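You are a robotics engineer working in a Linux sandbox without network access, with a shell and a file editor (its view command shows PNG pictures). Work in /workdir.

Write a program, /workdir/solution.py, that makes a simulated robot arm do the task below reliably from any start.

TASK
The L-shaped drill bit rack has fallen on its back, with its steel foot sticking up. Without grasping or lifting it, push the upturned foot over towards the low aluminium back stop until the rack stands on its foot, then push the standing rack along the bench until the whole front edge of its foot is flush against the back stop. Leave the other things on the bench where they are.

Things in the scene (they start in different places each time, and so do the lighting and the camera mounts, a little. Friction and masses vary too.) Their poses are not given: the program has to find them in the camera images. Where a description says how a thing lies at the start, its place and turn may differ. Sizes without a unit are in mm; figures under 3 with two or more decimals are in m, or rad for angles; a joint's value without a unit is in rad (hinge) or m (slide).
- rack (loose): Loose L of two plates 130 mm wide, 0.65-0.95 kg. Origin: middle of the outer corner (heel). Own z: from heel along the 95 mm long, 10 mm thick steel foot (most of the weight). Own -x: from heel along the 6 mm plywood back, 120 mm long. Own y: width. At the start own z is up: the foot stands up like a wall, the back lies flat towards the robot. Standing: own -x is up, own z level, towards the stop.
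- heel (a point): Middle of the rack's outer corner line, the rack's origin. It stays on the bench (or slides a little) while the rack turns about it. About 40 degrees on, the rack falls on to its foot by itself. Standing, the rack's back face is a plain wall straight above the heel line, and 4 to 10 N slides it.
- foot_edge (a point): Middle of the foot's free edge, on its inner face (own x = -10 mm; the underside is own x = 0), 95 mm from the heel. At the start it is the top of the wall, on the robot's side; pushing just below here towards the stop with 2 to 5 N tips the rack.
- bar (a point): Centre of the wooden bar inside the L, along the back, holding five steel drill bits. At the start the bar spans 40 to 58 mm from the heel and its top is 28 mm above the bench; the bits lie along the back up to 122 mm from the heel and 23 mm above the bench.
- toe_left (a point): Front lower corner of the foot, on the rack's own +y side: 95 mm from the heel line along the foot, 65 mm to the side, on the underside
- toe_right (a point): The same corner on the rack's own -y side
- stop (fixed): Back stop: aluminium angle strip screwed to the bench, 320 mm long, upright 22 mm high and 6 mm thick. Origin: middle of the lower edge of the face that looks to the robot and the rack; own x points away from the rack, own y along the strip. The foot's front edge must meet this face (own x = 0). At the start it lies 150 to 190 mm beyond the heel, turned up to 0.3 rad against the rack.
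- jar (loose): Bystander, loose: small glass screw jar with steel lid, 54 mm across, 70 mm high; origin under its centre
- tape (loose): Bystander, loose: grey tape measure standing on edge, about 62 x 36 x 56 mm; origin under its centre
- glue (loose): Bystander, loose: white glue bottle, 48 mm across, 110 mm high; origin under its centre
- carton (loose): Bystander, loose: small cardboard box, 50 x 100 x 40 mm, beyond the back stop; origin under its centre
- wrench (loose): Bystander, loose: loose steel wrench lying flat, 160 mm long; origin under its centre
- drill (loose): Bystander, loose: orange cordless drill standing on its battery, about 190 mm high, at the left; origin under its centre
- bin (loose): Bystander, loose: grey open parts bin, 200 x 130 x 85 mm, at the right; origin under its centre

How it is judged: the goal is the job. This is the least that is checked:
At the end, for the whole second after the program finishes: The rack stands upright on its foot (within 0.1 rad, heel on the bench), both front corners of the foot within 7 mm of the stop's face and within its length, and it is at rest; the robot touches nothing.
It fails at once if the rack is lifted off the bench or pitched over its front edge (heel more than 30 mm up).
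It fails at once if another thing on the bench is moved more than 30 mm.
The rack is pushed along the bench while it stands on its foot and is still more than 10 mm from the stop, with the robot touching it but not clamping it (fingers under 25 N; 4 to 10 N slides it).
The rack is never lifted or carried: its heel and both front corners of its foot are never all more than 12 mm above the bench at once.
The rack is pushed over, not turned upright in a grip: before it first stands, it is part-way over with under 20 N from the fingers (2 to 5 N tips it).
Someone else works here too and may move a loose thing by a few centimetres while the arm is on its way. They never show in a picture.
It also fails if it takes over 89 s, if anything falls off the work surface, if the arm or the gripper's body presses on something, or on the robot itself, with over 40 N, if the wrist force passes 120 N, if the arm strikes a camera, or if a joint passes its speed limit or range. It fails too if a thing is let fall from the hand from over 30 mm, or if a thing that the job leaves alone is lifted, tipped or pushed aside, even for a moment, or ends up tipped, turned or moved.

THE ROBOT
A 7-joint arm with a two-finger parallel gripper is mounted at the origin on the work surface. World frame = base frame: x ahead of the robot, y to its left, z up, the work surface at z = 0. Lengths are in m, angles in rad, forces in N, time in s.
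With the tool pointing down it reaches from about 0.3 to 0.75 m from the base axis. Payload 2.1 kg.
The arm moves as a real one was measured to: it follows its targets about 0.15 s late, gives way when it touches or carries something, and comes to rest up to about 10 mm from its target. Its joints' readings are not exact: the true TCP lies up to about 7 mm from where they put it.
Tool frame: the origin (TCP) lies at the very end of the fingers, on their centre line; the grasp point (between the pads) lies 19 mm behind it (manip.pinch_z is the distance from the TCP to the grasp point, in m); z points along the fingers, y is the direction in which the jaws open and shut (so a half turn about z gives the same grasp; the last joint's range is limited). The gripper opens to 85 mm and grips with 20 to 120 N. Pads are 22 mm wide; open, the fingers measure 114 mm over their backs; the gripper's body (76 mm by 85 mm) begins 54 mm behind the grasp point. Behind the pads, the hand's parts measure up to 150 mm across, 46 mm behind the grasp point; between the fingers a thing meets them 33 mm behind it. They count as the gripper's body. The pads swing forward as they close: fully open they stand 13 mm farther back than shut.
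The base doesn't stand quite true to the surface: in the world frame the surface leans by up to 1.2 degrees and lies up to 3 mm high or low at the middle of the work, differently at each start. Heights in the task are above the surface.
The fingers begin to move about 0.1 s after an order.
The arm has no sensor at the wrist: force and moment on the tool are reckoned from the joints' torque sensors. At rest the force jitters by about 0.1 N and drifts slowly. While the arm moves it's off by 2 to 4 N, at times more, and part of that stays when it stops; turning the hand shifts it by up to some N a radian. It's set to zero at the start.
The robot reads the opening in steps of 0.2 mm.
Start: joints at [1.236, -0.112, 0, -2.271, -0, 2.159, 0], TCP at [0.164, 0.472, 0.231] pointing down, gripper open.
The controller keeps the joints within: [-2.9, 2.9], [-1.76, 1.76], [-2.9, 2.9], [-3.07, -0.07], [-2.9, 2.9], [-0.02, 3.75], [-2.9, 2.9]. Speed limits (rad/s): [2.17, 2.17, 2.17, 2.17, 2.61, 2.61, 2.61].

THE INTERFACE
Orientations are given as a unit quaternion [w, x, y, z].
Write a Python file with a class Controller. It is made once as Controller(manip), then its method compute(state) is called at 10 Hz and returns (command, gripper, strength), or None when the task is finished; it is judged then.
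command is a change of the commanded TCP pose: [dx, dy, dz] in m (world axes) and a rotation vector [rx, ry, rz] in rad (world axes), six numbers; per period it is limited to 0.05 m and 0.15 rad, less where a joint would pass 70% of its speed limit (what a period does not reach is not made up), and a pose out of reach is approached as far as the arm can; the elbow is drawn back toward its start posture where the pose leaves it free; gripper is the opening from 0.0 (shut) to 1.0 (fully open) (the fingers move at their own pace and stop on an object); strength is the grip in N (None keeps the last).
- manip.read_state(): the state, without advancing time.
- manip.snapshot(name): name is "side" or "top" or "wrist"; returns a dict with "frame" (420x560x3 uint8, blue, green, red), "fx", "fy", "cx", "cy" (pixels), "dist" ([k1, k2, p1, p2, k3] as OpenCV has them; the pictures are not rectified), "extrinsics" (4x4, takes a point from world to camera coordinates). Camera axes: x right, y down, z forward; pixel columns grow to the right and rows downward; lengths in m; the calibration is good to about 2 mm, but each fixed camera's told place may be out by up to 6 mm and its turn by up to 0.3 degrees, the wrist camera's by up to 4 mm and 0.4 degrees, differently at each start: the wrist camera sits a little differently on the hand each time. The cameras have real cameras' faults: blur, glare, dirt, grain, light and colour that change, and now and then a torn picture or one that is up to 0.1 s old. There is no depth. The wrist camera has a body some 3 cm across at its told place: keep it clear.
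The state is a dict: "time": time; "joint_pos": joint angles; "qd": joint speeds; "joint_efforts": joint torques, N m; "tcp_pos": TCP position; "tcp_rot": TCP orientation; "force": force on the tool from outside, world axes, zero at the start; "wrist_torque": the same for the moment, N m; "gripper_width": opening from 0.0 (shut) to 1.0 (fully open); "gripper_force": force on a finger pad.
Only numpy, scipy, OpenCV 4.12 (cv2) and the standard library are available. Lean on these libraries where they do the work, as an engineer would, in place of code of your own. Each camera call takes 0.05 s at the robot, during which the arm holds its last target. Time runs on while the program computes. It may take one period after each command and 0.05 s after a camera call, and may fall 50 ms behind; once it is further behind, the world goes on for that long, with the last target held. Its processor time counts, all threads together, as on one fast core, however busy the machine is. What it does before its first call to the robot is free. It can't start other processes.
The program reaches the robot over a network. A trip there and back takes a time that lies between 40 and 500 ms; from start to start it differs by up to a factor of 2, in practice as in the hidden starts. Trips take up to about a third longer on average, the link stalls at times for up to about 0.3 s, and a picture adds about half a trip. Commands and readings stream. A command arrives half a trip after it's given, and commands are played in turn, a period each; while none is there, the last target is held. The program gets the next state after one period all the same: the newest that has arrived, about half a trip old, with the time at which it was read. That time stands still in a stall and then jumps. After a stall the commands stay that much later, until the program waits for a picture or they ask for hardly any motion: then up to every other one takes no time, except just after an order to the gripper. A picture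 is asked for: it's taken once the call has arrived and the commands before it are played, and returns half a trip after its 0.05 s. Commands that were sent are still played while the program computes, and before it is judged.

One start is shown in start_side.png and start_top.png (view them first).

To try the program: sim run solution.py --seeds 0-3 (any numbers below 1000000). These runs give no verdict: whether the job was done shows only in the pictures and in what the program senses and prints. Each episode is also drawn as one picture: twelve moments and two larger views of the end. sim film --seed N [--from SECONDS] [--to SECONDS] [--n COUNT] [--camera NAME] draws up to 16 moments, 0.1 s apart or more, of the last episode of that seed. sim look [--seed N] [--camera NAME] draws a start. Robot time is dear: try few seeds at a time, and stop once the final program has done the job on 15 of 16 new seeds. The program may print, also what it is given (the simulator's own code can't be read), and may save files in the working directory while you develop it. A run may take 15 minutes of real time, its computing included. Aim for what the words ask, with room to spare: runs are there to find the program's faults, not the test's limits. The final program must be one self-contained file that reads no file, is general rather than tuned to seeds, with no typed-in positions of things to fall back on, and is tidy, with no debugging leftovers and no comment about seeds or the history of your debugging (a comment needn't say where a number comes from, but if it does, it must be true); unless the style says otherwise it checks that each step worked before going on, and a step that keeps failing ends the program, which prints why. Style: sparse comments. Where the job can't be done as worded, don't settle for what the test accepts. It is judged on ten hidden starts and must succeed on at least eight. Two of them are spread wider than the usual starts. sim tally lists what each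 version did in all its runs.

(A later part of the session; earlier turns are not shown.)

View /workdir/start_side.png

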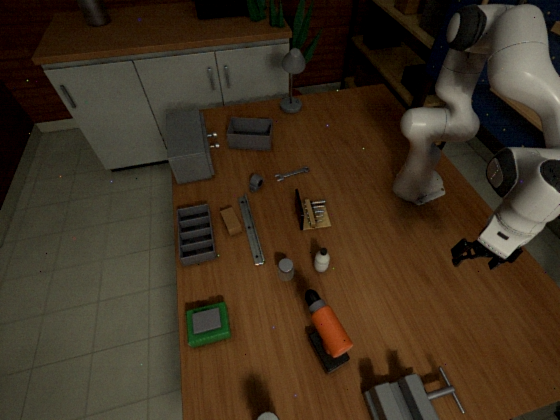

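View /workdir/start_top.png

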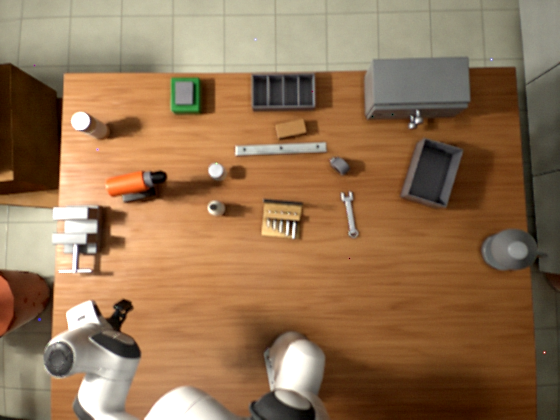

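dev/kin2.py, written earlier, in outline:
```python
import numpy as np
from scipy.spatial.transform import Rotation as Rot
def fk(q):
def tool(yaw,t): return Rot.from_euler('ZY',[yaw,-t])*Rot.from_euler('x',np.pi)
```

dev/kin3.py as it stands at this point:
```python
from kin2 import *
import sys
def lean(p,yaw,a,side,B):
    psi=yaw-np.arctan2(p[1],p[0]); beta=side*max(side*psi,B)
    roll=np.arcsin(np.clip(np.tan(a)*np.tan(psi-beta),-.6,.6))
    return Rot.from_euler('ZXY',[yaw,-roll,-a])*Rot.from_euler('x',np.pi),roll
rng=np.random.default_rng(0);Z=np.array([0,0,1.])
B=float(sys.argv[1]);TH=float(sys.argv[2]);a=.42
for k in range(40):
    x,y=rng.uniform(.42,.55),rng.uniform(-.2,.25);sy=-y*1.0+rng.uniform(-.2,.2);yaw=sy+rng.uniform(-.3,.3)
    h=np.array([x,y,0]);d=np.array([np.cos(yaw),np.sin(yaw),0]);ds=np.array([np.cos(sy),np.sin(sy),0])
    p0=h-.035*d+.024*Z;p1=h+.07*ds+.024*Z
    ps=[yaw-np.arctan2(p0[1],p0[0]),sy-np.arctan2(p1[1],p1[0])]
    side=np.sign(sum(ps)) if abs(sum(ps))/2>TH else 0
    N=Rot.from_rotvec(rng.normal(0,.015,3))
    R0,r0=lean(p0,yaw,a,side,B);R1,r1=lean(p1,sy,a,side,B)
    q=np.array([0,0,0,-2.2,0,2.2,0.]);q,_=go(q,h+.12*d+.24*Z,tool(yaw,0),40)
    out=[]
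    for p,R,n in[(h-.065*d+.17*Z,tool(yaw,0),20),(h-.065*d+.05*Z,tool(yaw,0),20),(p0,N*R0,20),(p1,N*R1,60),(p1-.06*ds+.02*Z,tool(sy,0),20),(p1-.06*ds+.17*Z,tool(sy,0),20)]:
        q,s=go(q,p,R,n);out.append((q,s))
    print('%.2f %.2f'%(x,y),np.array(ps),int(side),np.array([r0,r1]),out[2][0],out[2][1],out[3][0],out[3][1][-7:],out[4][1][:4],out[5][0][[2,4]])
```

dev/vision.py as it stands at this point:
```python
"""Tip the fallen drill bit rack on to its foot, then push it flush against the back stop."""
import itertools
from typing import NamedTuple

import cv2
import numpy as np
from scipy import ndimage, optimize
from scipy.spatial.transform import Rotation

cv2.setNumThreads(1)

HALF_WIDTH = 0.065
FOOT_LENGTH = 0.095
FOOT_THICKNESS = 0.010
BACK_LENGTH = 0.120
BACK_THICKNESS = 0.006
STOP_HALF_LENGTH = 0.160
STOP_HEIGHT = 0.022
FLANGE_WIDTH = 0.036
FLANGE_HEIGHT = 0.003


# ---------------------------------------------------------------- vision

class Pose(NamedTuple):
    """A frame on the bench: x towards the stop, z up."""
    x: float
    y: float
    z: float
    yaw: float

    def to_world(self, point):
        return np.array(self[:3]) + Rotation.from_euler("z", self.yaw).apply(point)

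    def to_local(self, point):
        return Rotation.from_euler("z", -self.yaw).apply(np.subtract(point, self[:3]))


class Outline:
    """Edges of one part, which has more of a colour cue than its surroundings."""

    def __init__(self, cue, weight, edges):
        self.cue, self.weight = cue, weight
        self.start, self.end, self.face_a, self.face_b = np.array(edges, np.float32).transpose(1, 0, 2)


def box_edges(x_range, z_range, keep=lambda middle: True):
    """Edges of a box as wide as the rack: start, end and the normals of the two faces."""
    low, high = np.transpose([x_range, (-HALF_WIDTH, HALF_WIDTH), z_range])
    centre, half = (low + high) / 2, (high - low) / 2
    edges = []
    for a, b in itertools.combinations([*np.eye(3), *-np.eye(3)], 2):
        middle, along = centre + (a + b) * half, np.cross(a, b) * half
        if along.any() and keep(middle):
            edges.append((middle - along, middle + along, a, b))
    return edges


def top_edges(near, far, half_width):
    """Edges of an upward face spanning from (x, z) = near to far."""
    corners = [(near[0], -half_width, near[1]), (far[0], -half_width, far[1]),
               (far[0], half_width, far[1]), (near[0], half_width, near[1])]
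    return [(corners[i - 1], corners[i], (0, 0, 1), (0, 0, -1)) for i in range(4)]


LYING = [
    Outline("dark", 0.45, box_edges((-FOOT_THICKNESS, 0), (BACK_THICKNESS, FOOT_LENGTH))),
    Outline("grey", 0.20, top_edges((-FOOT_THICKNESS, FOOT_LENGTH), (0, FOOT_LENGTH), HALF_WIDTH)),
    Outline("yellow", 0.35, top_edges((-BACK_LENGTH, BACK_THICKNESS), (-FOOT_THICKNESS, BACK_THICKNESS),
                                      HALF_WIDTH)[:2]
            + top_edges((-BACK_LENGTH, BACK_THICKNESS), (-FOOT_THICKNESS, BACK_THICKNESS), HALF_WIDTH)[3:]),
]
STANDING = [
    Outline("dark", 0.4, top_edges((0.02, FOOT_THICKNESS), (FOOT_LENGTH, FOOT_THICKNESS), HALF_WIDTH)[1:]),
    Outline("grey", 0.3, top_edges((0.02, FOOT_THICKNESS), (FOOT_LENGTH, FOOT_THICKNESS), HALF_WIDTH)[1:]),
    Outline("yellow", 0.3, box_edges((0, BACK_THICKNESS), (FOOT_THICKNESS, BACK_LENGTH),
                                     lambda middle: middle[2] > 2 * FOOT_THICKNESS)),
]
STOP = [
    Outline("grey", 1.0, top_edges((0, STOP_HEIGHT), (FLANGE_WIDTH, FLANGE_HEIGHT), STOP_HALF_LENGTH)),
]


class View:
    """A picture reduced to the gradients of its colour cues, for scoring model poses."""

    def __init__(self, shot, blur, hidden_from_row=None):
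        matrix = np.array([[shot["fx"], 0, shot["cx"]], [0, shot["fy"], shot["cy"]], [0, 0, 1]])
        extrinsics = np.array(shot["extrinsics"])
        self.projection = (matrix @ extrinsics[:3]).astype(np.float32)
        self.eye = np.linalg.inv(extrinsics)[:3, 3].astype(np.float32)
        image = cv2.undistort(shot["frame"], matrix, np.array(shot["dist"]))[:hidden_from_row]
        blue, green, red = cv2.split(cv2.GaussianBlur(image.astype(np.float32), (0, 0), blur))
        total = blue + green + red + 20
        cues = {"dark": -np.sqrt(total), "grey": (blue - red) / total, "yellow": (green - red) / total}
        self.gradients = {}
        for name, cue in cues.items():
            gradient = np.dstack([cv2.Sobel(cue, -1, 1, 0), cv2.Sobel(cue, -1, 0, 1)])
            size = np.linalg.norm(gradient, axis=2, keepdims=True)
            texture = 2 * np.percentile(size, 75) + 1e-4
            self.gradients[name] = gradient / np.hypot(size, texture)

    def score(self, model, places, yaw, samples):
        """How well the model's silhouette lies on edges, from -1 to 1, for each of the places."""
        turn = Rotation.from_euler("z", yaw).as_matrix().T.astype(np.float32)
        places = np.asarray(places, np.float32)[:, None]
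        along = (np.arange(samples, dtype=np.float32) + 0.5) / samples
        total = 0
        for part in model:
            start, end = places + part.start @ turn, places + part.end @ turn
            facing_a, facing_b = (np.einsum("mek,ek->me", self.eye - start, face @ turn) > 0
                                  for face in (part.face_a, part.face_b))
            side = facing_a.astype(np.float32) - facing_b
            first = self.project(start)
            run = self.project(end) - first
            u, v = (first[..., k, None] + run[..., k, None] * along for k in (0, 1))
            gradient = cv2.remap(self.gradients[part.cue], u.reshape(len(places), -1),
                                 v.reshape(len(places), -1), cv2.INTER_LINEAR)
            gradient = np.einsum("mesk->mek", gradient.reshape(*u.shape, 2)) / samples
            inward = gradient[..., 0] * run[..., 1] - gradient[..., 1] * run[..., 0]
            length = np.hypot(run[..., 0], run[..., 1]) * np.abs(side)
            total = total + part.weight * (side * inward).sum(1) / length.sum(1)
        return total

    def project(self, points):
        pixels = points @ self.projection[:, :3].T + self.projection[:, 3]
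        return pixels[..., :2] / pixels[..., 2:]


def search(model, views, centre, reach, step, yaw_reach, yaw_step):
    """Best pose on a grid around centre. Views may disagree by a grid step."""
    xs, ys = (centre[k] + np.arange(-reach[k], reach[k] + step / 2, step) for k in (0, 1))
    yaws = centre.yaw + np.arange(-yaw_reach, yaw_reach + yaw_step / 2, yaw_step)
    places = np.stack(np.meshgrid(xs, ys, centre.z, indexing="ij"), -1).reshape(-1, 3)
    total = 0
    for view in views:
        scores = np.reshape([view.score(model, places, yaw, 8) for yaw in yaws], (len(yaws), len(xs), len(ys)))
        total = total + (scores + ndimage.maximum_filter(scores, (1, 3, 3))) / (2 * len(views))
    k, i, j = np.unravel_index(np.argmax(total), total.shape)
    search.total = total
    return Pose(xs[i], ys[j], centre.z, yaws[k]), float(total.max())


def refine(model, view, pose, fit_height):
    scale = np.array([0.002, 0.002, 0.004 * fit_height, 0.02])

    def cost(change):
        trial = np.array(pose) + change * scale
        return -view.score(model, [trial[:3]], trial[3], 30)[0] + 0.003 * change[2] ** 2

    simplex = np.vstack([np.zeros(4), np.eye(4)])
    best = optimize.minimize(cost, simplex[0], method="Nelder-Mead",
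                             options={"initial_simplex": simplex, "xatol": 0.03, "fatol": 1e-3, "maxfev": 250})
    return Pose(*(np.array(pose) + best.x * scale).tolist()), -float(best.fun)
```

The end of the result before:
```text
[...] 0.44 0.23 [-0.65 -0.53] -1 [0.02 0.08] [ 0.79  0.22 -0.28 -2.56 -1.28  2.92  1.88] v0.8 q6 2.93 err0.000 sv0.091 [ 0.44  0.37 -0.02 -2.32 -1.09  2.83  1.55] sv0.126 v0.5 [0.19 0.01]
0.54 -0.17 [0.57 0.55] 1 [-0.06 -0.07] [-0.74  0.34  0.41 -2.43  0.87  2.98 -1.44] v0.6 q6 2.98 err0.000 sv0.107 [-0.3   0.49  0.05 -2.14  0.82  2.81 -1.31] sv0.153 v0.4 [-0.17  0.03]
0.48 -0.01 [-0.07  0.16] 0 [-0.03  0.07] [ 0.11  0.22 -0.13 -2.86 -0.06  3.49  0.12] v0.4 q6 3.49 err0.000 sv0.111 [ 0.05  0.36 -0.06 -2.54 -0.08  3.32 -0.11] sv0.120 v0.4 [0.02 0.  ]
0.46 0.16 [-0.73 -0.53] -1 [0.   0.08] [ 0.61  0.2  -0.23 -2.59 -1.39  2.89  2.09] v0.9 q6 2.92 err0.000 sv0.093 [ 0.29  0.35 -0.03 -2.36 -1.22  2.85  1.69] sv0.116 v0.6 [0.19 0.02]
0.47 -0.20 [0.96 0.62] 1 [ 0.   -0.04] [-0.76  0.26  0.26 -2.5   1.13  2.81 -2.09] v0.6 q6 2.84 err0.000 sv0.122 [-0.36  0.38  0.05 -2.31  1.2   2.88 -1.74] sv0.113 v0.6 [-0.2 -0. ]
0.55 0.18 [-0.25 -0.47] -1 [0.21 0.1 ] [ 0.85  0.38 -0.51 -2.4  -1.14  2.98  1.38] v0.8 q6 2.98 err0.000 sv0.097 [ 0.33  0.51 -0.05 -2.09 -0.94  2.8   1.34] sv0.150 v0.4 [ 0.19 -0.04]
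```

```bash
cd /workdir/dev; sed -i 's/x,y=rng.uniform(.42,.55),rng.uniform(-.2,.25)/x,y=rng.uniform(.40,.52),rng.uniform(-.1,.15)/; s/range(40)/range(24)/' kin3.py; python3 kin3.py .7 0; echo; python3 kin3.py .85 0
```

```text
0.48 -0.03 [-0.4  -0.07] -1 [0.14 0.33] [ 0.12  0.17 -0.18 -2.62 -1.55  2.9   1.85] v1.0 q6 2.95 err0.000 sv0.087 [-0.04  0.35 -0.02 -2.36 -1.5   2.81  1.42] sv0.119 v0.8 [0.19 0.02]
0.49 0.04 [0.27 0.06] 1 [-0.2  -0.34] [-0.15  0.19  0.21 -2.59  1.7   2.89 -1.89] v1.2 q6 2.97 err0.000 sv0.090 [ 0.04  0.37  0.03 -2.33  1.58  2.81 -1.52] sv0.120 v0.8 [-0.21 -0.02]
0.49 -0.06 [0.37 0.28] 1 [-0.16 -0.2 ] [-0.35  0.19  0.23 -2.59  1.46  2.9  -1.74] v0.9 q6 2.94 err0.000 sv0.089 [-0.1   0.36  0.02 -2.33  1.25  2.83 -1.42] sv0.120 v0.6 [-0.19 -0.02]
0.41 0.07 [-0.11 -0.15] -1 [0.3  0.28] [ 0.03  0.05  0.18 -2.78 -1.83  2.78  1.87] v1.5 q6 2.97 err0.000 sv0.098 [ 0.14  0.24  0.01 -2.51 -1.6   2.81  1.65] sv0.109 v1.0 [0.13 0.05]
0.48 0.06 [-0.2 -0.1] -1 [0.25 0.31] [ 0.32  0.18 -0.18 -2.61 -1.61  2.87  1.71] v1.1 q6 2.94 err0.000 sv0.094 [ 0.14  0.36 -0.02 -2.33 -1.42  2.81  1.39] sv0.120 v0.7 [0.2  0.02]
0.44 0.02 [0.38 0.07] 1 [-0.15 -0.33] [ 0.04  0.09 -0.03 -2.73  1.69  2.82 -2.01] v1.2 q6 2.95 err0.000 sv0.092 [ 0.02  0.28  0.   -2.46  1.62  2.76 -1.61] sv0.122 v0.9 [-0.15 -0.04]
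0.47 -0.02 [0.26 0.  ] 1 [-0.21 -0.38] [-0.18  0.15  0.11 -2.64  1.5   2.83 -1.7 ] v1.0 q6 2.91 err0.000 sv0.098 [-0.1   0.34  0.01 -2.37  1.46  2.74 -1.37] sv0.133 v0.8 [-0.18 -0.03]
0.50 0.10 [-0.18 -0.35] -1 [0.26 0.17] [ 0.49  0.23 -0.28 -2.54 -1.66  2.9   1.75] v1.1 q6 2.97 err0.000 sv0.091 [ 0.15  0.39 -0.02 -2.29 -1.27  2.86  1.51] sv0.114 v0.6 [0.22 0.  ]
0.45 0.10 [-0.74 -0.37] -1 [0.   0.15] [ 0.4   0.15 -0.15 -2.64 -1.56  2.89  2.21] v1.0 q6 2.94 err0.000 sv0.087 [ 0.17  0.31 -0.03 -2.41 -1.41  2.87  1.65] sv0.105 v0.7 [0.18 0.03]
0.47 -0.03 [-0.03  0.13] 1 [-0.42 -0.29] [-0.17  0.15  0.05 -2.66  1.83  2.74 -1.67] v1.3 q6 2.94 err0.000 sv0.114 [-0.05  0.33  0.   -2.38  1.47  2.81 -1.44] sv0.117 v0.8 [-0.19 -0.03]
0.48 0.13 [-0.16 -0.37] -1 [0.27 0.15] [ 0.49  0.19 -0.21 -2.59 -1.72  2.88  1.81] v1.2 q6 2.97 err0.000 sv0.092 [ 0.21  0.36 -0.01 -2.33 -1.31  2.88  1.59] sv0.107 v0.7 [0.21 0.02]
0.46 0.09 [-0.29 -0.25] -1 [0.2  0.22] [ 0.3   0.14 -0.08 -2.66 -1.63  2.84  1.84] v1.1 q6 2.94 err0.000 sv0.093 [ 0.17  0.32 -0.01 -2.4  -1.4   2.82  1.55] sv0.115 v0.7 [0.18 0.03]
0.49 0.13 [-0.45 -0.49] -1 [0.12 0.1 ] [ 0.56  0.22 -0.27 -2.57 -1.32  2.91  1.71] v0.8 q6 2.93 err0.000 sv0.091 [ 0.23  0.37 -0.02 -2.31 -1.09  2.83  1.5 ] sv0.127 v0.5 [0.19 0.01]
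0.50 0.15 [-0.49 -0.21] -1 [0.1  0.24] [ 0.68  0.27 -0.4  -2.52 -1.3   2.98  1.75] v0.9 q6 2.98 err0.000 sv0.082 [ 0.29  0.43 -0.03 -2.24 -1.21  2.84  1.33] sv0.123 v0.6 [ 0.21 -0.01]
0.46 -0.04 [0.55 0.22] 1 [-0.07 -0.23] [-0.22  0.14  0.11 -2.66  1.61  2.89 -2.09] v1.1 q6 2.95 err0.000 sv0.085 [-0.08  0.31  0.02 -2.41  1.46  2.84 -1.59] sv0.110 v0.8 [-0.18 -0.04]
0.51 -0.09 [0.45 0.31] 1 [-0.11 -0.18] [-0.55  0.25  0.36 -2.52  1.38  2.94 -1.79] v0.9 q6 2.96 err0.000 sv0.087 [-0.17  0.41  0.03 -2.25  1.21  2.84 -1.43] sv0.124 v0.6 [-0.21  0.01]
0.49 0.03 [-0.19  0.08] -1 [0.25 0.45] [ 0.28  0.19 -0.23 -2.59 -1.62  2.91  1.69] v1.1 q6 2.96 err0.000 sv0.087 [ 0.12  0.37 -0.02 -2.32 -1.62  2.78  1.39] sv0.126 v0.9 [0.21 0.02]
0.45 0.14 [-0.61 -0.37] -1 [0.04 0.16] [ 0.5   0.16 -0.16 -2.63 -1.47  2.88  2.02] v0.9 q6 2.93 err0.000 sv0.091 [ 0.28  0.33 -0.02 -2.38 -1.29  2.83  1.58] sv0.117 v0.6 [0.18 0.03]
0.41 -0.03 [0.18 0.11] 1 [-0.26 -0.3 ] [ 0.11  0.05 -0.19 -2.79  1.86  2.82 -1.95] v1.5 q6 2.99 err0.000 sv0.091 [-0.04  0.24 -0.02 -2.52  1.67  2.82 -1.67] sv0.107 v1.0 [-0.13 -0.05]
0.45 0.10 [-0.01 -0.25] -1 [0.38 0.22] [ 0.3   0.13 -0.03 -2.68 -1.76  2.78  1.7 ] v1.3 q6 2.94 err0.000 sv0.104 [ 0.18  0.31  0.   -2.41 -1.32  2.85  1.49] sv0.111 v0.7 [0.18 0.03]
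0.50 -0.06 [0.43 0.13] 1 [-0.13 -0.29] [-0.44  0.22  0.3  -2.56  1.42  2.93 -1.77] v0.9 q6 2.95 err0.000 sv0.087 [-0.15  0.4   0.03 -2.28  1.34  2.82 -1.35] sv0.123 v0.7 [-0.21 -0.01]
0.50 -0.10 [-0.02  0.21] 1 [-0.4  -0.24] [-0.46  0.22  0.23 -2.55  1.76  2.81 -1.64] v1.2 q6 2.95 err0.000 sv0.107 [-0.17  0.4   0.01 -2.28  1.3   2.84 -1.37] sv0.120 v0.6 [-0.22 -0.  ]
0.51 -0.07 [0.09 0.31] 1 [-0.32 -0.19] [-0.46  0.24  0.31 -2.52  1.73  2.88 -1.7 ] v1.2 q6 2.97 err0.000 sv0.094 [-0.1   0.41  0.02 -2.26  1.28  2.86 -1.44] sv0.115 v0.6 [-0.22  0.  ]
0.52 0.09 [-0.52 -0.31] -1 [0.08 0.18] [ 0.62  0.28 -0.44 -2.52 -1.29  3.01  1.77] v0.9 q6 3.01 err0.000 sv0.076 [ 0.16  0.42 -0.03 -2.24 -1.15  2.87  1.36] sv0.119 v0.6 [ 0.21 -0.01]

0.48 -0.03 [-0.4  -0.07] -1 [0.22 0.46] [ 0.13  0.17 -0.13 -2.62 -1.44  2.8   1.76] v0.9 q6 2.88 err0.000 sv0.106 [ 0.04  0.36 -0.02 -2.34 -1.48  2.66  1.42] sv0.152 v0.8 [0.17 0.02]
0.49 0.04 [0.27 0.06] 1 [-0.29 -0.47] [-0.16  0.19  0.15 -2.6   1.58  2.77 -1.79] v1.0 q6 2.90 err0.000 sv0.112 [-0.04  0.38  0.02 -2.32  1.54  2.66 -1.49] sv0.154 v0.8 [-0.19 -0.02]
0.49 -0.06 [0.37 0.28] 1 [-0.24 -0.29] [-0.35  0.19  0.17 -2.59  1.37  2.79 -1.67] v0.8 q6 2.87 err0.000 sv0.112 [-0.15  0.37  0.02 -2.31  1.22  2.73 -1.4 ] sv0.145 v0.6 [-0.18 -0.01]
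0.41 0.07 [-0.11 -0.15] -1 [0.42 0.39] [ 0.1   0.07  0.2  -2.78 -1.69  2.64  1.79] v1.3 q6 2.91 err0.000 sv0.114 [ 0.21  0.25  0.01 -2.5  -1.52  2.69  1.6 ] sv0.135 v0.9 [0.11 0.04]
0.48 0.06 [-0.2 -0.1] -1 [0.35 0.43] [ 0.34  0.18 -0.12 -2.6  -1.52  2.74  1.64] v1.0 q6 2.87 err0.000 sv0.118 [ 0.21  0.37 -0.01 -2.32 -1.41  2.67  1.39] sv0.151 v0.7 [0.18 0.02]
0.44 0.02 [0.38 0.07] 1 [-0.23 -0.45] [ 0.    0.1  -0.05 -2.72  1.55  2.73 -1.91] v1.1 q6 2.89 err0.000 sv0.106 [-0.06  0.29 -0.   -2.45  1.55  2.62 -1.57] sv0.153 v1.0 [-0.13 -0.04]
0.47 -0.02 [0.26 0.  ] 1 [-0.3  -0.53] [-0.21  0.16  0.07 -2.63  1.41  2.71 -1.64] v0.9 q6 2.85 err0.000 sv0.121 [-0.18  0.36  0.01 -2.35  1.45  2.57 -1.37] sv0.170 v0.8 [-0.16 -0.02]
0.50 0.10 [-0.18 -0.35] -1 [0.36 0.25] [ 0.48  0.23 -0.21 -2.55 -1.55  2.76  1.67] v1.0 q6 2.88 err0.000 sv0.119 [ 0.2   0.4  -0.02 -2.27 -1.23  2.76  1.48] sv0.139 v0.6 [0.2 0. ]
0.45 0.10 [-0.74 -0.37] -1 [0.05 0.24] [ 0.4   0.15 -0.13 -2.64 -1.44  2.84  2.11] v0.9 q6 2.90 err0.000 sv0.097 [ 0.22  0.32 -0.02 -2.4  -1.35  2.77  1.6 ] sv0.127 v0.7 [0.16 0.03]
0.47 -0.03 [-0.03  0.13] 1 [-0.58 -0.4 ] [-0.24  0.18 -0.01 -2.66  1.73  2.54 -1.62] v1.3 q6 2.87 err0.000 sv0.146 [-0.12  0.34  0.01 -2.36  1.44  2.68 -1.43] sv0.147 v0.8 [-0.17 -0.03]
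0.48 0.13 [-0.16 -0.37] -1 [0.37 0.23] [ 0.5   0.19 -0.14 -2.59 -1.6   2.75  1.72] v1.1 q6 2.89 err0.000 sv0.118 [ 0.26  0.37 -0.01 -2.32 -1.25  2.78  1.54] sv0.131 v0.6 [0.19 0.01]
0.46 0.09 [-0.29 -0.25] -1 [0.28 0.31] [ 0.33  0.14 -0.04 -2.66 -1.51  2.74  1.76] v1.0 q6 2.88 err0.000 sv0.113 [ 0.23  0.33 -0.01 -2.38 -1.34  2.71  1.52] sv0.141 v0.7 [0.16 0.03]
0.49 0.13 [-0.45 -0.49] -1 [0.19 0.17] [ 0.55  0.22 -0.21 -2.55 -1.25  2.81  1.64] v0.7 q6 2.85 err0.000 sv0.114 [ 0.27  0.38 -0.02 -2.29 -1.05  2.74  1.47] sv0.150 v0.5 [0.17 0.01]
0.50 0.15 [-0.49 -0.21] -1 [0.17 0.34] [ 0.64  0.26 -0.3  -2.51 -1.22  2.87  1.67] v0.7 q6 2.89 err0.000 sv0.108 [ 0.34  0.43 -0.03 -2.21 -1.21  2.73  1.33] sv0.149 v0.6 [ 0.2  -0.01]
0.46 -0.04 [0.55 0.22] 1 [-0.14 -0.33] [-0.24  0.14  0.08 -2.66  1.46  2.81 -1.96] v0.9 q6 2.89 err0.000 sv0.100 [-0.14  0.32  0.01 -2.4   1.4   2.72 -1.55] sv0.136 v0.7 [-0.16 -0.03]
0.51 -0.09 [0.45 0.31] 1 [-0.19 -0.27] [-0.52  0.25  0.28 -2.51  1.29  2.83 -1.71] v0.8 q6 2.87 err0.000 sv0.112 [-0.22  0.42  0.03 -2.23  1.19  2.73 -1.41] sv0.149 v0.5 [-0.19  0.  ]
0.49 0.03 [-0.19  0.08] -1 [0.36 0.63] [ 0.28  0.19 -0.16 -2.59 -1.53  2.77  1.62] v1.0 q6 2.88 err0.000 sv0.113 [ 0.23  0.39 -0.02 -2.31 -1.61  2.57  1.4 ] sv0.171 v0.9 [0.19 0.01]
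0.45 0.14 [-0.61 -0.37] -1 [0.11 0.24] [ 0.51  0.17 -0.12 -2.62 -1.34  2.8   1.91] v0.8 q6 2.86 err0.000 sv0.108 [ 0.33  0.34 -0.02 -2.36 -1.24  2.73  1.54] sv0.141 v0.6 [0.16 0.02]
0.41 -0.03 [0.18 0.11] 1 [-0.36 -0.42] [ 0.03  0.05 -0.21 -2.79  1.71  2.7  -1.84] v1.3 q6 2.93 err0.000 sv0.105 [-0.12  0.24 -0.02 -2.52  1.59  2.69 -1.61] sv0.133 v1.0 [-0.11 -0.04]
0.45 0.10 [-0.01 -0.25] -1 [0.52 0.31] [ 0.36  0.15  0.03 -2.67 -1.64  2.6   1.64] v1.2 q6 2.87 err0.000 sv0.133 [ 0.25  0.32  0.   -2.39 -1.28  2.74  1.46] sv0.136 v0.7 [0.16 0.03]
0.50 -0.06 [0.43 0.13] 1 [-0.2 -0.4] [-0.42  0.22  0.23 -2.55  1.32  2.82 -1.69] v0.8 q6 2.87 err0.000 sv0.111 [-0.21  0.41  0.03 -2.26  1.34  2.69 -1.35] sv0.153 v0.6 [-0.19 -0.  ]
0.50 -0.10 [-0.02  0.21] 1 [-0.55 -0.34] [-0.49  0.24  0.15 -2.55  1.67  2.62 -1.59] v1.2 q6 2.86 err0.000 sv0.144 [-0.23  0.41  0.01 -2.26  1.29  2.72 -1.37] sv0.147 v0.6 [-0.2 -0. ]
0.51 -0.07 [0.09 0.31] 1 [-0.44 -0.27] [-0.45  0.25  0.22 -2.53  1.63  2.72 -1.63] v1.1 q6 2.88 err0.000 sv0.127 [-0.15  0.42  0.01 -2.24  1.26  2.76 -1.43] sv0.140 v0.6 [-0.2  0. ]
0.52 0.09 [-0.52 -0.31] -1 [0.15 0.27] [ 0.55  0.26 -0.33 -2.51 -1.21  2.9   1.69] v0.7 q6 2.91 err0.000 sv0.103 [ 0.21  0.43 -0.03 -2.22 -1.14  2.77  1.35] sv0.143 v0.5 [ 0.2  -0.01]
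```

```bash
cd /workdir; cat > solution.py <<'E'
"""Tip the fallen drill bit rack on to its foot, then push it flush against the back stop."""
import itertools
from typing import NamedTuple

import cv2
import numpy as np
from scipy import ndimage, optimize
from scipy.spatial.transform import Rotation

cv2.setNumThreads(1)

HALF_WIDTH = 0.065
FOOT_LENGTH = 0.095
FOOT_THICKNESS = 0.010
BACK_LENGTH = 0.120
BACK_THICKNESS = 0.006
STOP_HALF_LENGTH = 0.160
STOP_HEIGHT = 0.022
FLANGE_WIDTH = 0.036
FLANGE_HEIGHT = 0.003

PERIOD = 0.1
OPENING = 0.6  # two spread fingers keep the rack from slewing
PAD_HALF_WIDTH = 0.011
FINGER_REACH = 0.032  # centre line to the back of a finger at OPENING
TRAVEL_HEIGHT = 0.27
TIP_RADIUS = 0.076
PUSH_LEAN = 0.45  # keeps the gripper's body off the rack's back
PUSH_CLEARANCE = 0.014
SEAT_FORCE = 17.0
BUMP_FORCE = 16.0
FLUSH_GAP = 0.004
GOOD_MATCH = 0.65
FAIR_MATCH = 0.40
ATTEMPTS = 3
LAST_ATTEMPT_TIME = 66.0


class Failure(Exception):
    pass


class Bump(Exception):
    pass


class Pose(NamedTuple):
    """A frame on the bench: x towards the stop, z up. The rack's origin is its heel."""
    x: float
    y: float
    z: float
    yaw: float

    def to_world(self, point):
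        return np.array(self[:3]) + Rotation.from_euler("z", self.yaw).apply(point)

    def to_local(self, point):
        return Rotation.from_euler("z", -self.yaw).apply(np.subtract(point, self[:3]))

    def hand(self, x, z):
        """Upright hand pose on this frame's centre line."""
        return np.r_[self.to_world([x, 0, z]), self.yaw, 0, 0]


# Vision: outlines of the parts are projected into the pictures and matched to colour edges.

class Outline:
    """Edges of a part that shows more of a colour cue than its surroundings."""

    def __init__(self, cue, weight, edges):
        self.cue, self.weight = cue, weight
        self.start, self.end, self.face_a, self.face_b = np.array(edges, np.float32).transpose(1, 0, 2)


def box_edges(x_range, z_range):
    """Edges of a box as wide as the rack, as (start, end, normal, normal), except the bottom ones."""
    low, high = np.transpose([x_range, (-HALF_WIDTH, HALF_WIDTH), z_range])
    centre, half = (low + high) / 2, (high - low) / 2
    edges = []
    for a, b in itertools.combinations([*np.eye(3), *-np.eye(3)], 2):
        middle, along = centre + (a + b) * half, np.cross(a, b) * half
        if along.any():
            edges.append((middle - along, middle + along, a, b))
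    return edges


def face_edges(near, far, half_width=HALF_WIDTH, sides=("near", "right", "far", "left")):
    """Edges of an upward face that spans from (x, z) = near to far."""
    corners = [(near[0], half_width, near[1]), (near[0], -half_width, near[1]),
               (far[0], -half_width, far[1]), (far[0], half_width, far[1])]
    return [(corners[i], corners[(i + 1) % 4], (0, 0, 1), (0, 0, -1))
            for i, side in enumerate(("near", "right", "far", "left")) if side in sides]


LYING = [
    Outline("dark", 0.45, box_edges((-FOOT_THICKNESS, 0), (BACK_THICKNESS, FOOT_LENGTH))),
    Outline("grey", 0.20, face_edges((-FOOT_THICKNESS, FOOT_LENGTH), (0, FOOT_LENGTH))),
    Outline("yellow", 0.35, face_edges((-BACK_LENGTH, BACK_THICKNESS), (-FOOT_THICKNESS, BACK_THICKNESS),
                                       sides=("near", "left", "right"))),
]
SOLE = face_edges((2 * BACK_THICKNESS, FOOT_THICKNESS), (FOOT_LENGTH, FOOT_THICKNESS),
                  sides=("far", "left", "right"))
STANDING = [
    Outline("dark", 0.4, SOLE),
    Outline("grey", 0.3, SOLE),
    Outline("yellow", 0.3, [edge for edge in box_edges((0, BACK_THICKNESS), (FOOT_THICKNESS, BACK_LENGTH))
                            if max(edge[0][2], edge[1][2]) > BACK_LENGTH / 2]),
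]
# The stop's upright face mirrors the bench, so only what faces up is matched.
STOP = [Outline("grey", 1.0, face_edges((0, STOP_HEIGHT), (FLANGE_WIDTH, FLANGE_HEIGHT), STOP_HALF_LENGTH))]


class View:
    """A rectified picture, reduced to the saturating gradients of its colour cues."""

    def __init__(self, shot, blur):
        matrix = np.array([[shot["fx"], 0, shot["cx"]], [0, shot["fy"], shot["cy"]], [0, 0, 1]])
        extrinsics = np.array(shot["extrinsics"])
        self.projection = (matrix @ extrinsics[:3]).astype(np.float32)
        self.eye = np.linalg.inv(extrinsics)[:3, 3].astype(np.float32)
        maps = cv2.initUndistortRectifyMap(matrix, np.array(shot["dist"]), None, matrix,
                                           shot["frame"].shape[1::-1], cv2.CV_32FC1)
        image = cv2.remap(shot["frame"], *maps, cv2.INTER_LINEAR, borderMode=cv2.BORDER_REPLICATE)
        if "fingertips" in shot:
            image = image[:int(self.project(shot["fingertips"])[1])]
        blue, green, red = cv2.split(cv2.GaussianBlur(image.astype(np.float32), (0, 0), blur))
        total = blue + green + red + 20
        cues = {"dark": -np.sqrt(total), "grey": (blue - red) / total, "yellow": (green - red) / total}
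        self.gradients = {}
        for name, cue in cues.items():
            gradient = np.dstack([cv2.Sobel(cue, -1, 1, 0), cv2.Sobel(cue, -1, 0, 1)])
            size = np.linalg.norm(gradient, axis=2, keepdims=True)
            texture = 2 * np.percentile(size, 75) + 1e-4
            self.gradients[name] = gradient / np.hypot(size, texture)

    def project(self, points):
        pixels = points @ self.projection[:, :3].T + self.projection[:, 3]
        return pixels[..., :2] / pixels[..., 2:]

    def match(self, model, places, yaw, samples):
        """How well the model's silhouette lies on edges, from -1 to 1, for each of the places."""
        turn = Rotation.from_euler("z", yaw).as_matrix().T.astype(np.float32)
        places = np.asarray(places, np.float32)[:, None]
        along = (np.arange(samples, dtype=np.float32) + 0.5) / samples
        total = 0
        for part in model:
            start, end = places + part.start @ turn, places + part.end @ turn
            facing_a, facing_b = (np.einsum("mek,ek->me", self.eye - start, face @ turn) > 0
                                  for face in (part.face_a, part.face_b))
            winding = facing_a.astype(np.float32) - facing_b  # zero off the silhouette
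            first = self.project(start)
            run = self.project(end) - first
            u, v = (first[..., k, None] + run[..., k, None] * along for k in (0, 1))
            gradient = cv2.remap(self.gradients[part.cue], u.reshape(len(places), -1),
                                 v.reshape(len(places), -1), cv2.INTER_LINEAR)
            gradient = np.einsum("mesk->mek", gradient.reshape(*u.shape, 2)) / samples
            inward = gradient[..., 0] * run[..., 1] - gradient[..., 1] * run[..., 0]
            length = np.hypot(run[..., 0], run[..., 1]) * np.abs(winding)
            total = total + part.weight * (winding * inward).sum(1) / length.sum(1)
        return total


def search(model, views, centre, reach, step):
    """Best pose on a grid over (x, y, yaw). The views may disagree by a grid step."""
    xs, ys, yaws = (middle + np.arange(-span, span + size / 2, size)
                    for middle, span, size in zip((centre.x, centre.y, centre.yaw), reach, step))
    places = np.stack(np.meshgrid(xs, ys, centre.z, indexing="ij"), -1).reshape(-1, 3)
    total = 0
    for view in views:
        scores = np.reshape([view.match(model, places, yaw, 8) for yaw in yaws], (len(yaws), len(xs), len(ys)))
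        total = total + scores + ndimage.maximum_filter(scores, (1, 3, 3))
    k, i, j = np.unravel_index(np.argmax(total), total.shape)
    return Pose(xs[i], ys[j], centre.z, yaws[k])


def refine(model, view, pose, fit_height=False):
    """Returns (match, pose) at the nearest optimum."""
    scale = np.array([0.002, 0.002, 0.004 * fit_height, 0.02])

    def cost(change):
        trial = pose + change * scale
        return 0.003 * change[2] ** 2 - view.match(model, [trial[:3]], trial[3], 30)[0]

    simplex = np.vstack([np.zeros(4), np.eye(4)])
    best = optimize.minimize(cost, simplex[0], method="Nelder-Mead",
                             options={"initial_simplex": simplex, "xatol": 0.03, "fatol": 1e-3, "maxfev": 250})
    return -float(best.fun), Pose(*(pose + best.x * scale).tolist())


def locate(model, shots, centre, reach, step, blur, fit_height=False):
    """Returns (match, pose) from the picture that shows the model best."""
    rough = search(model, [View(shot, blur) for shot in shots], centre, reach, step)
    return max(refine(model, View(shot, 1.0), rough, fit_height) for shot in shots)


def toe_places(rack, stop):
    """The front corners of the standing rack's foot in the stop's frame."""
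    return stop.to_local(rack.to_world([[FOOT_LENGTH, side * HALF_WIDTH, 0] for side in (1, -1)]))


# Motion: a hand pose is (x, y, z, yaw, roll, lean), with the wrist camera on the robot's side.

def orientation(hand):
    yaw, roll, lean = hand[3:]
    return Rotation.from_euler("ZXY", [yaw, roll, -lean]) * Rotation.from_euler("x", np.pi)


def difference(goal, start):
    return np.r_[goal[:3] - start[:3], (orientation(goal) * orientation(start).inv()).as_rotvec()]


class PushPath:
    """Hand poses that take the standing rack to the stop, by the heel's x in the stop's frame."""

    def __init__(self, rack, stop):
        self.stop = stop._replace(z=rack.z)
        x, y, _ = self.stop.to_local(rack[:3])
        room = STOP_HALF_LENGTH - HALF_WIDTH - 0.025
        self.touch = x
        self.xs = [min(x, -FOOT_LENGTH - 0.01), -FOOT_LENGTH - 0.005]
        self.ys = [y, np.clip(y, -room, room)]
        self.yaws = [rack.yaw, stop.yaw]
        # Leaning within the arm's plane would line the hand up with the forearm (a singularity) and
        # run joint 6 into its limit, so the hand is rolled until it leans well out of that plane.
        skews = np.array(self.yaws) - np.arctan2(rack.y, rack.x)
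        side = np.copysign(1, skews.sum())
        self.rolls = side * np.clip(np.tan(PUSH_LEAN) * np.tan(0.7 - side * skews), 0, 0.36)
        self.height = (PUSH_CLEARANCE + PAD_HALF_WIDTH * np.sin(PUSH_LEAN)
                       + FINGER_REACH * np.abs(self.rolls).max())

    def hand(self, x):
        y, yaw, roll = (np.interp(x, self.xs, values) for values in (self.ys, self.yaws, self.rolls))
        heel = Pose(*self.stop.to_world([x, y, 0]), yaw)
        return np.r_[heel.to_world([-PAD_HALF_WIDTH * np.cos(PUSH_LEAN), 0, self.height]), yaw, roll, PUSH_LEAN]

    def progress(self, hand):
        return self.stop.to_local(hand[:3])[0] + PAD_HALF_WIDTH * np.cos(PUSH_LEAN)


class Controller:
    def __init__(self, manip):
        self.manip = manip
        self.state = self.target = None
        self.rack = self.stop = None
        self.standing = False
        self.steps = self.run()

    def compute(self, state):
        self.state = state
        try:
            return next(self.steps).tolist(), OPENING, None
        except StopIteration:
            return None
        except Failure as reason:
            print(f"Giving up: {reason}")
            return None

    def run(self):
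        self.target = self.measured()
        self.survey()
        yield from self.move(np.r_[self.target[:2], TRAVEL_HEIGHT, self.target[3:]], speed=0.1)
        yield from self.move(self.rack.hand(0.02, TRAVEL_HEIGHT), speed=0.2, turn_speed=0.55)
        yield from self.wait()
        self.find_rack()
        yield from self.repeat(self.tip_over, lambda: self.standing, "the rack does not stand up")
        yield from self.repeat(self.push_home, self.is_flush, "the rack does not come flush with the stop")
        print("Done: the rack stands flush against the stop.")

    def repeat(self, action, succeeded, complaint):
        for _ in range(ATTEMPTS):
            if succeeded() or self.state["time"] > LAST_ATTEMPT_TIME:
                break
            try:
                yield from action()
            except Bump:
                print("Met unexpected resistance; backing out to look again.")
                yield from self.move(np.r_[self.target[:2], TRAVEL_HEIGHT, self.target[3], 0, 0], speed=0.08)
            yield from self.inspect()
        if not succeeded():
            raise Failure(complaint)

    # Looking

    def snapshot(self, camera):
        shot = dict(self.manip.snapshot(camera))
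        if camera == "wrist":
            hand = self.measured()
            shot["fingertips"] = hand[:3] + orientation(hand).apply([-PAD_HALF_WIDTH - 0.002, 0, 0])
        return shot

    def survey(self):
        """Finds the rack anywhere within reach ahead of the robot, and the stop beyond it."""
        within_reach = Pose(0.525, 0, 0, 0)
        for _ in range(ATTEMPTS):
            shots = [self.snapshot("top"), self.snapshot("side")]
            rack_match, self.rack = locate(LYING, shots, within_reach, (0.225, 0.4, 0.9), (0.008, 0.008, 0.1), 1.3)
            beyond = Pose(*self.rack.to_world([0.17, 0, 0]), self.rack.yaw)
            stop_match, self.stop = locate(STOP, shots, beyond, (0.11, 0.16, 0.6), (0.006, 0.006, 0.04), 1.3)
            if rack_match > FAIR_MATCH and stop_match > GOOD_MATCH:
                return
        raise Failure("cannot find the rack and the stop")

    def find_rack(self):
        """Updates the rack's pose and whether it stands; returns the picture that showed it best."""
        fits = []
        for camera in ("wrist", "wrist", "side"):
            shot, close = self.snapshot(camera), camera == "wrist"
            for model in (LYING, STANDING):
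                match, pose = locate(model, [shot], self.rack, (0.08, 0.08, 0.48), (0.004, 0.004, 0.06),
                                     2.5 if close else 1.3, fit_height=close and model is LYING)
                fits.append((match if close else 0.75 * match, pose, model, shot))
            match, pose, model, shot = max(fits, key=lambda fit: fit[0])
            if match > GOOD_MATCH:
                break
        if match < FAIR_MATCH:
            raise Failure("lost sight of the rack")
        self.rack, self.standing = pose, model is STANDING
        return shot

    def inspect(self):
        yield from self.move(np.r_[self.target[:2], 0.19, self.target[3:]], speed=0.12)
        yield from self.move(self.rack.hand(0.105, TRAVEL_HEIGHT), speed=0.15)
        yield from self.wait()
        shot = self.find_rack()
        if self.standing and toe_places(self.rack, self.stop)[:, 0].min() > -0.03:
            # Seen in the same picture as the rack, the camera's errors drop out of the gap.
            match, pose = locate(STOP, [shot], self.stop._replace(z=self.rack.z),
                                 (0.02, 0.02, 0.06), (0.002, 0.004, 0.015), 1.5)
            if match > FAIR_MATCH:
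                self.stop = pose

    def is_flush(self):
        if not self.standing:
            raise Failure("the rack has fallen over again")
        toes = toe_places(self.rack, self.stop)
        print("Gaps from the foot's corners to the stop: %.1f and %.1f mm." % tuple(-1000 * toes[:, 0]))
        return toes[:, 0].min() > -FLUSH_GAP and np.abs(toes[:, 1]).max() < STOP_HALF_LENGTH

    # The two pushes

    def tip_over(self):
        for _ in range(ATTEMPTS):
            before = self.rack
            yield from self.move(self.rack.hand(0.0, 0.155), speed=0.12)
            yield from self.wait()
            self.find_rack()
            if np.hypot(*before.to_local(self.rack[:3])[:2]) < 0.012:
                break
        if self.standing:
            return
        rack = self.rack
        yield from self.move(rack.hand(-0.06, 0.135), speed=0.1)
        yield from self.move(rack.hand(-0.055, TIP_RADIUS), speed=0.06, guarded=True)
        yield from self.settle()

        # The fingertips follow the foot round the heel, then run on ahead of the rising back.
        angles = np.linspace(0, np.radians(45), 10)
        arc = np.c_[TIP_RADIUS * np.sin(angles) - FOOT_THICKNESS * np.cos(angles) - PAD_HALF_WIDTH,
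                    TIP_RADIUS * np.cos(angles) + FOOT_THICKNESS * np.sin(angles)]
        path = np.vstack([(-0.055, TIP_RADIUS), arc, (0.08, arc[-1, 1])])
        lengths = np.r_[0, np.cumsum(np.linalg.norm(np.diff(path, axis=0), axis=1))]
        rest = np.array(self.state["force"])
        for length in np.arange(0, lengths[-1], 0.045 * PERIOD):
            self.guard(rest)
            yield self.advance(rack.hand(*(np.interp(length, lengths, column) for column in path.T)))
        yield from self.wait()

    def push_home(self):
        path = PushPath(self.rack, self.stop)
        yield from self.move(self.rack.hand(-0.075, 0.18), speed=0.15)
        yield from self.move(self.rack.hand(-0.075, 0.055), speed=0.09, guarded=True)
        x = path.touch - 0.03
        yield from self.move(path.hand(x), speed=0.05, turn_speed=0.22, guarded=True)
        yield from self.settle()

        rest, last_reading = np.array(self.state["force"]), None
        forward = np.array([np.cos(self.stop.yaw), np.sin(self.stop.yaw), 0])
        while True:
            hand = self.measured()
            reached = path.progress(hand)
            resistance = (rest - self.state["force"]) @ forward
            if resistance > SEAT_FORCE or reached > 0.025 - FOOT_LENGTH or x > reached + 0.06:
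                break
            x += PERIOD * (0.025 if reached < -FOOT_LENGTH - 0.025 else 0.012)
            command = self.advance(path.hand(x))
            if self.state["time"] != last_reading:  # the arm gives way under load: steer it back on track
                command += 0.07 * difference(path.hand(reached), hand)
            last_reading = self.state["time"]
            yield command

        yield from self.move(path.hand(reached - 0.025), speed=0.05)
        heel = Pose(*path.stop.to_world([reached, path.ys[1], 0]), self.target[3])
        self.rack = heel
        yield from self.move(heel.hand(-0.075, 0.06), speed=0.05, turn_speed=0.25)

    # Moving

    def measured(self):
        turn = Rotation.from_quat(self.state["tcp_rot"], scalar_first=True) * Rotation.from_euler("x", -np.pi)
        return np.r_[self.state["tcp_pos"], turn.as_euler("ZXY") * (1, 1, -1)]

    def advance(self, hand):
        command, self.target = difference(hand, self.target), hand
        return command

    def guard(self, rest):
        if np.linalg.norm(self.state["force"] - rest) > BUMP_FORCE:
            raise Bump

    def move(self, goal, speed, turn_speed=0.4, guarded=False):
        start, rest = self.target, np.array(self.state["force"])
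        span = difference(goal, start)
        duration = max(np.linalg.norm(span[:3]) / speed, np.linalg.norm(span[3:]) / turn_speed, 0.4)
        for share in np.linspace(0, 1, int(duration / PERIOD) + 2)[1:]:
            if guarded:
                self.guard(rest)
            yield self.advance(start + (goal - start) * share ** 2 * (3 - 2 * share))

    def wait(self):
        """Holds until the commands on their way have been played and the hand is at rest."""
        begun, readings = self.state["time"], {}
        while self.state["time"] < begun + 2.5:
            yield np.zeros(6)
            readings[self.state["time"]] = self.state["tcp_pos"]
            recent = list(readings.values())[-3:]
            if self.state["time"] > begun + 0.6 and len(recent) == 3 and np.ptp(recent, axis=0).max() < 0.0006:
                return

    def settle(self):
        """Takes out the offset at which the arm comes to rest from its target."""
        yield from self.wait()
        for _ in range(2):
            error = difference(self.target, self.measured())
            if np.linalg.norm(error[:3]) < 0.003 and np.linalg.norm(error[3:]) < 0.03:
                return
            for _ in range(3):
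                yield error / 3
            yield from self.wait()
E
cat > dev/tail.py <<'E'


import pickle, time as _t
np.set_printoptions(precision=3, suppress=True, linewidth=200)
_Base = Controller
_loc = locate
_fits = []
def locate(model, shots, *a, **k):
    r = _loc(model, shots, *a, **k)
    n = 'LYING' if model is LYING else 'STAND' if model is STANDING else 'STOP'
    print('   ', n, [s['name'] for s in shots], '%.2f' % r[0], np.array(r[1]))
    _fits.append((n, [s['id'] for s in shots], r[0], tuple(r[1]), tuple(a[0])))
    return r
class Controller(_Base):
    def __init__(s, m):
        super().__init__(m); s.log = []; s.pics = []
    def snapshot(s, c):
        p = super().snapshot(c); p['name'] = c; p['id'] = len(s.pics); p['t'] = s.state['time']; s.pics.append(p); print('t=%.1f' % p['t'], c); return p
    def compute(s, st):
        r = super().compute(st)
        g = s.steps; names = []
        while g is not None and g.gi_frame is not None: names.append(g.gi_code.co_name); g = g.gi_yieldfrom
        s.log.append(dict(st, target=s.target, hand=s.measured(), phase='/'.join(names[2:] or names), cmd=r and r[0]))
        if r is None:
            f = '/workdir/data/run_%d.pkl' % (_t.time() * 1000); pickle.dump((s.pics, s.log, _fits), open(f, 'wb')); print(f)
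        return r
E
cat > dev/go.sh <<'E'
cd /workdir; cat solution.py dev/tail.py > dev/logged.py; sim run dev/logged.py --seeds $1
E
python3 - <<'E'
import sys;sys.path[:0]=['.','dev']
from solution import *
import kin2
np.set_printoptions(precision=2,suppress=True)
for r,s in [(Pose(.48,.14,0,-.3),Pose(.65,.1,0,-.2)),(Pose(.46,0,0,.1),Pose(.63,0,0,0))]:
    P=PushPath(r,s);h=P.hand(P.touch);z=-orientation(h).as_matrix()[:,2]
    print(h,P.rolls,P.height,'beta',np.arctan2(-z[1],-z[0])-np.arctan2(r.y,r.x))
E
```

```text
[ 0.47  0.14  0.02 -0.3  -0.06  0.45] [-0.06 -0.11] 0.02217974741187491 beta -0.6999389808976252
[ 0.45 -0.    0.03  0.1   0.33  0.45] [0.33 0.36] 0.030304620875223533 beta 0.6915147691247008
```

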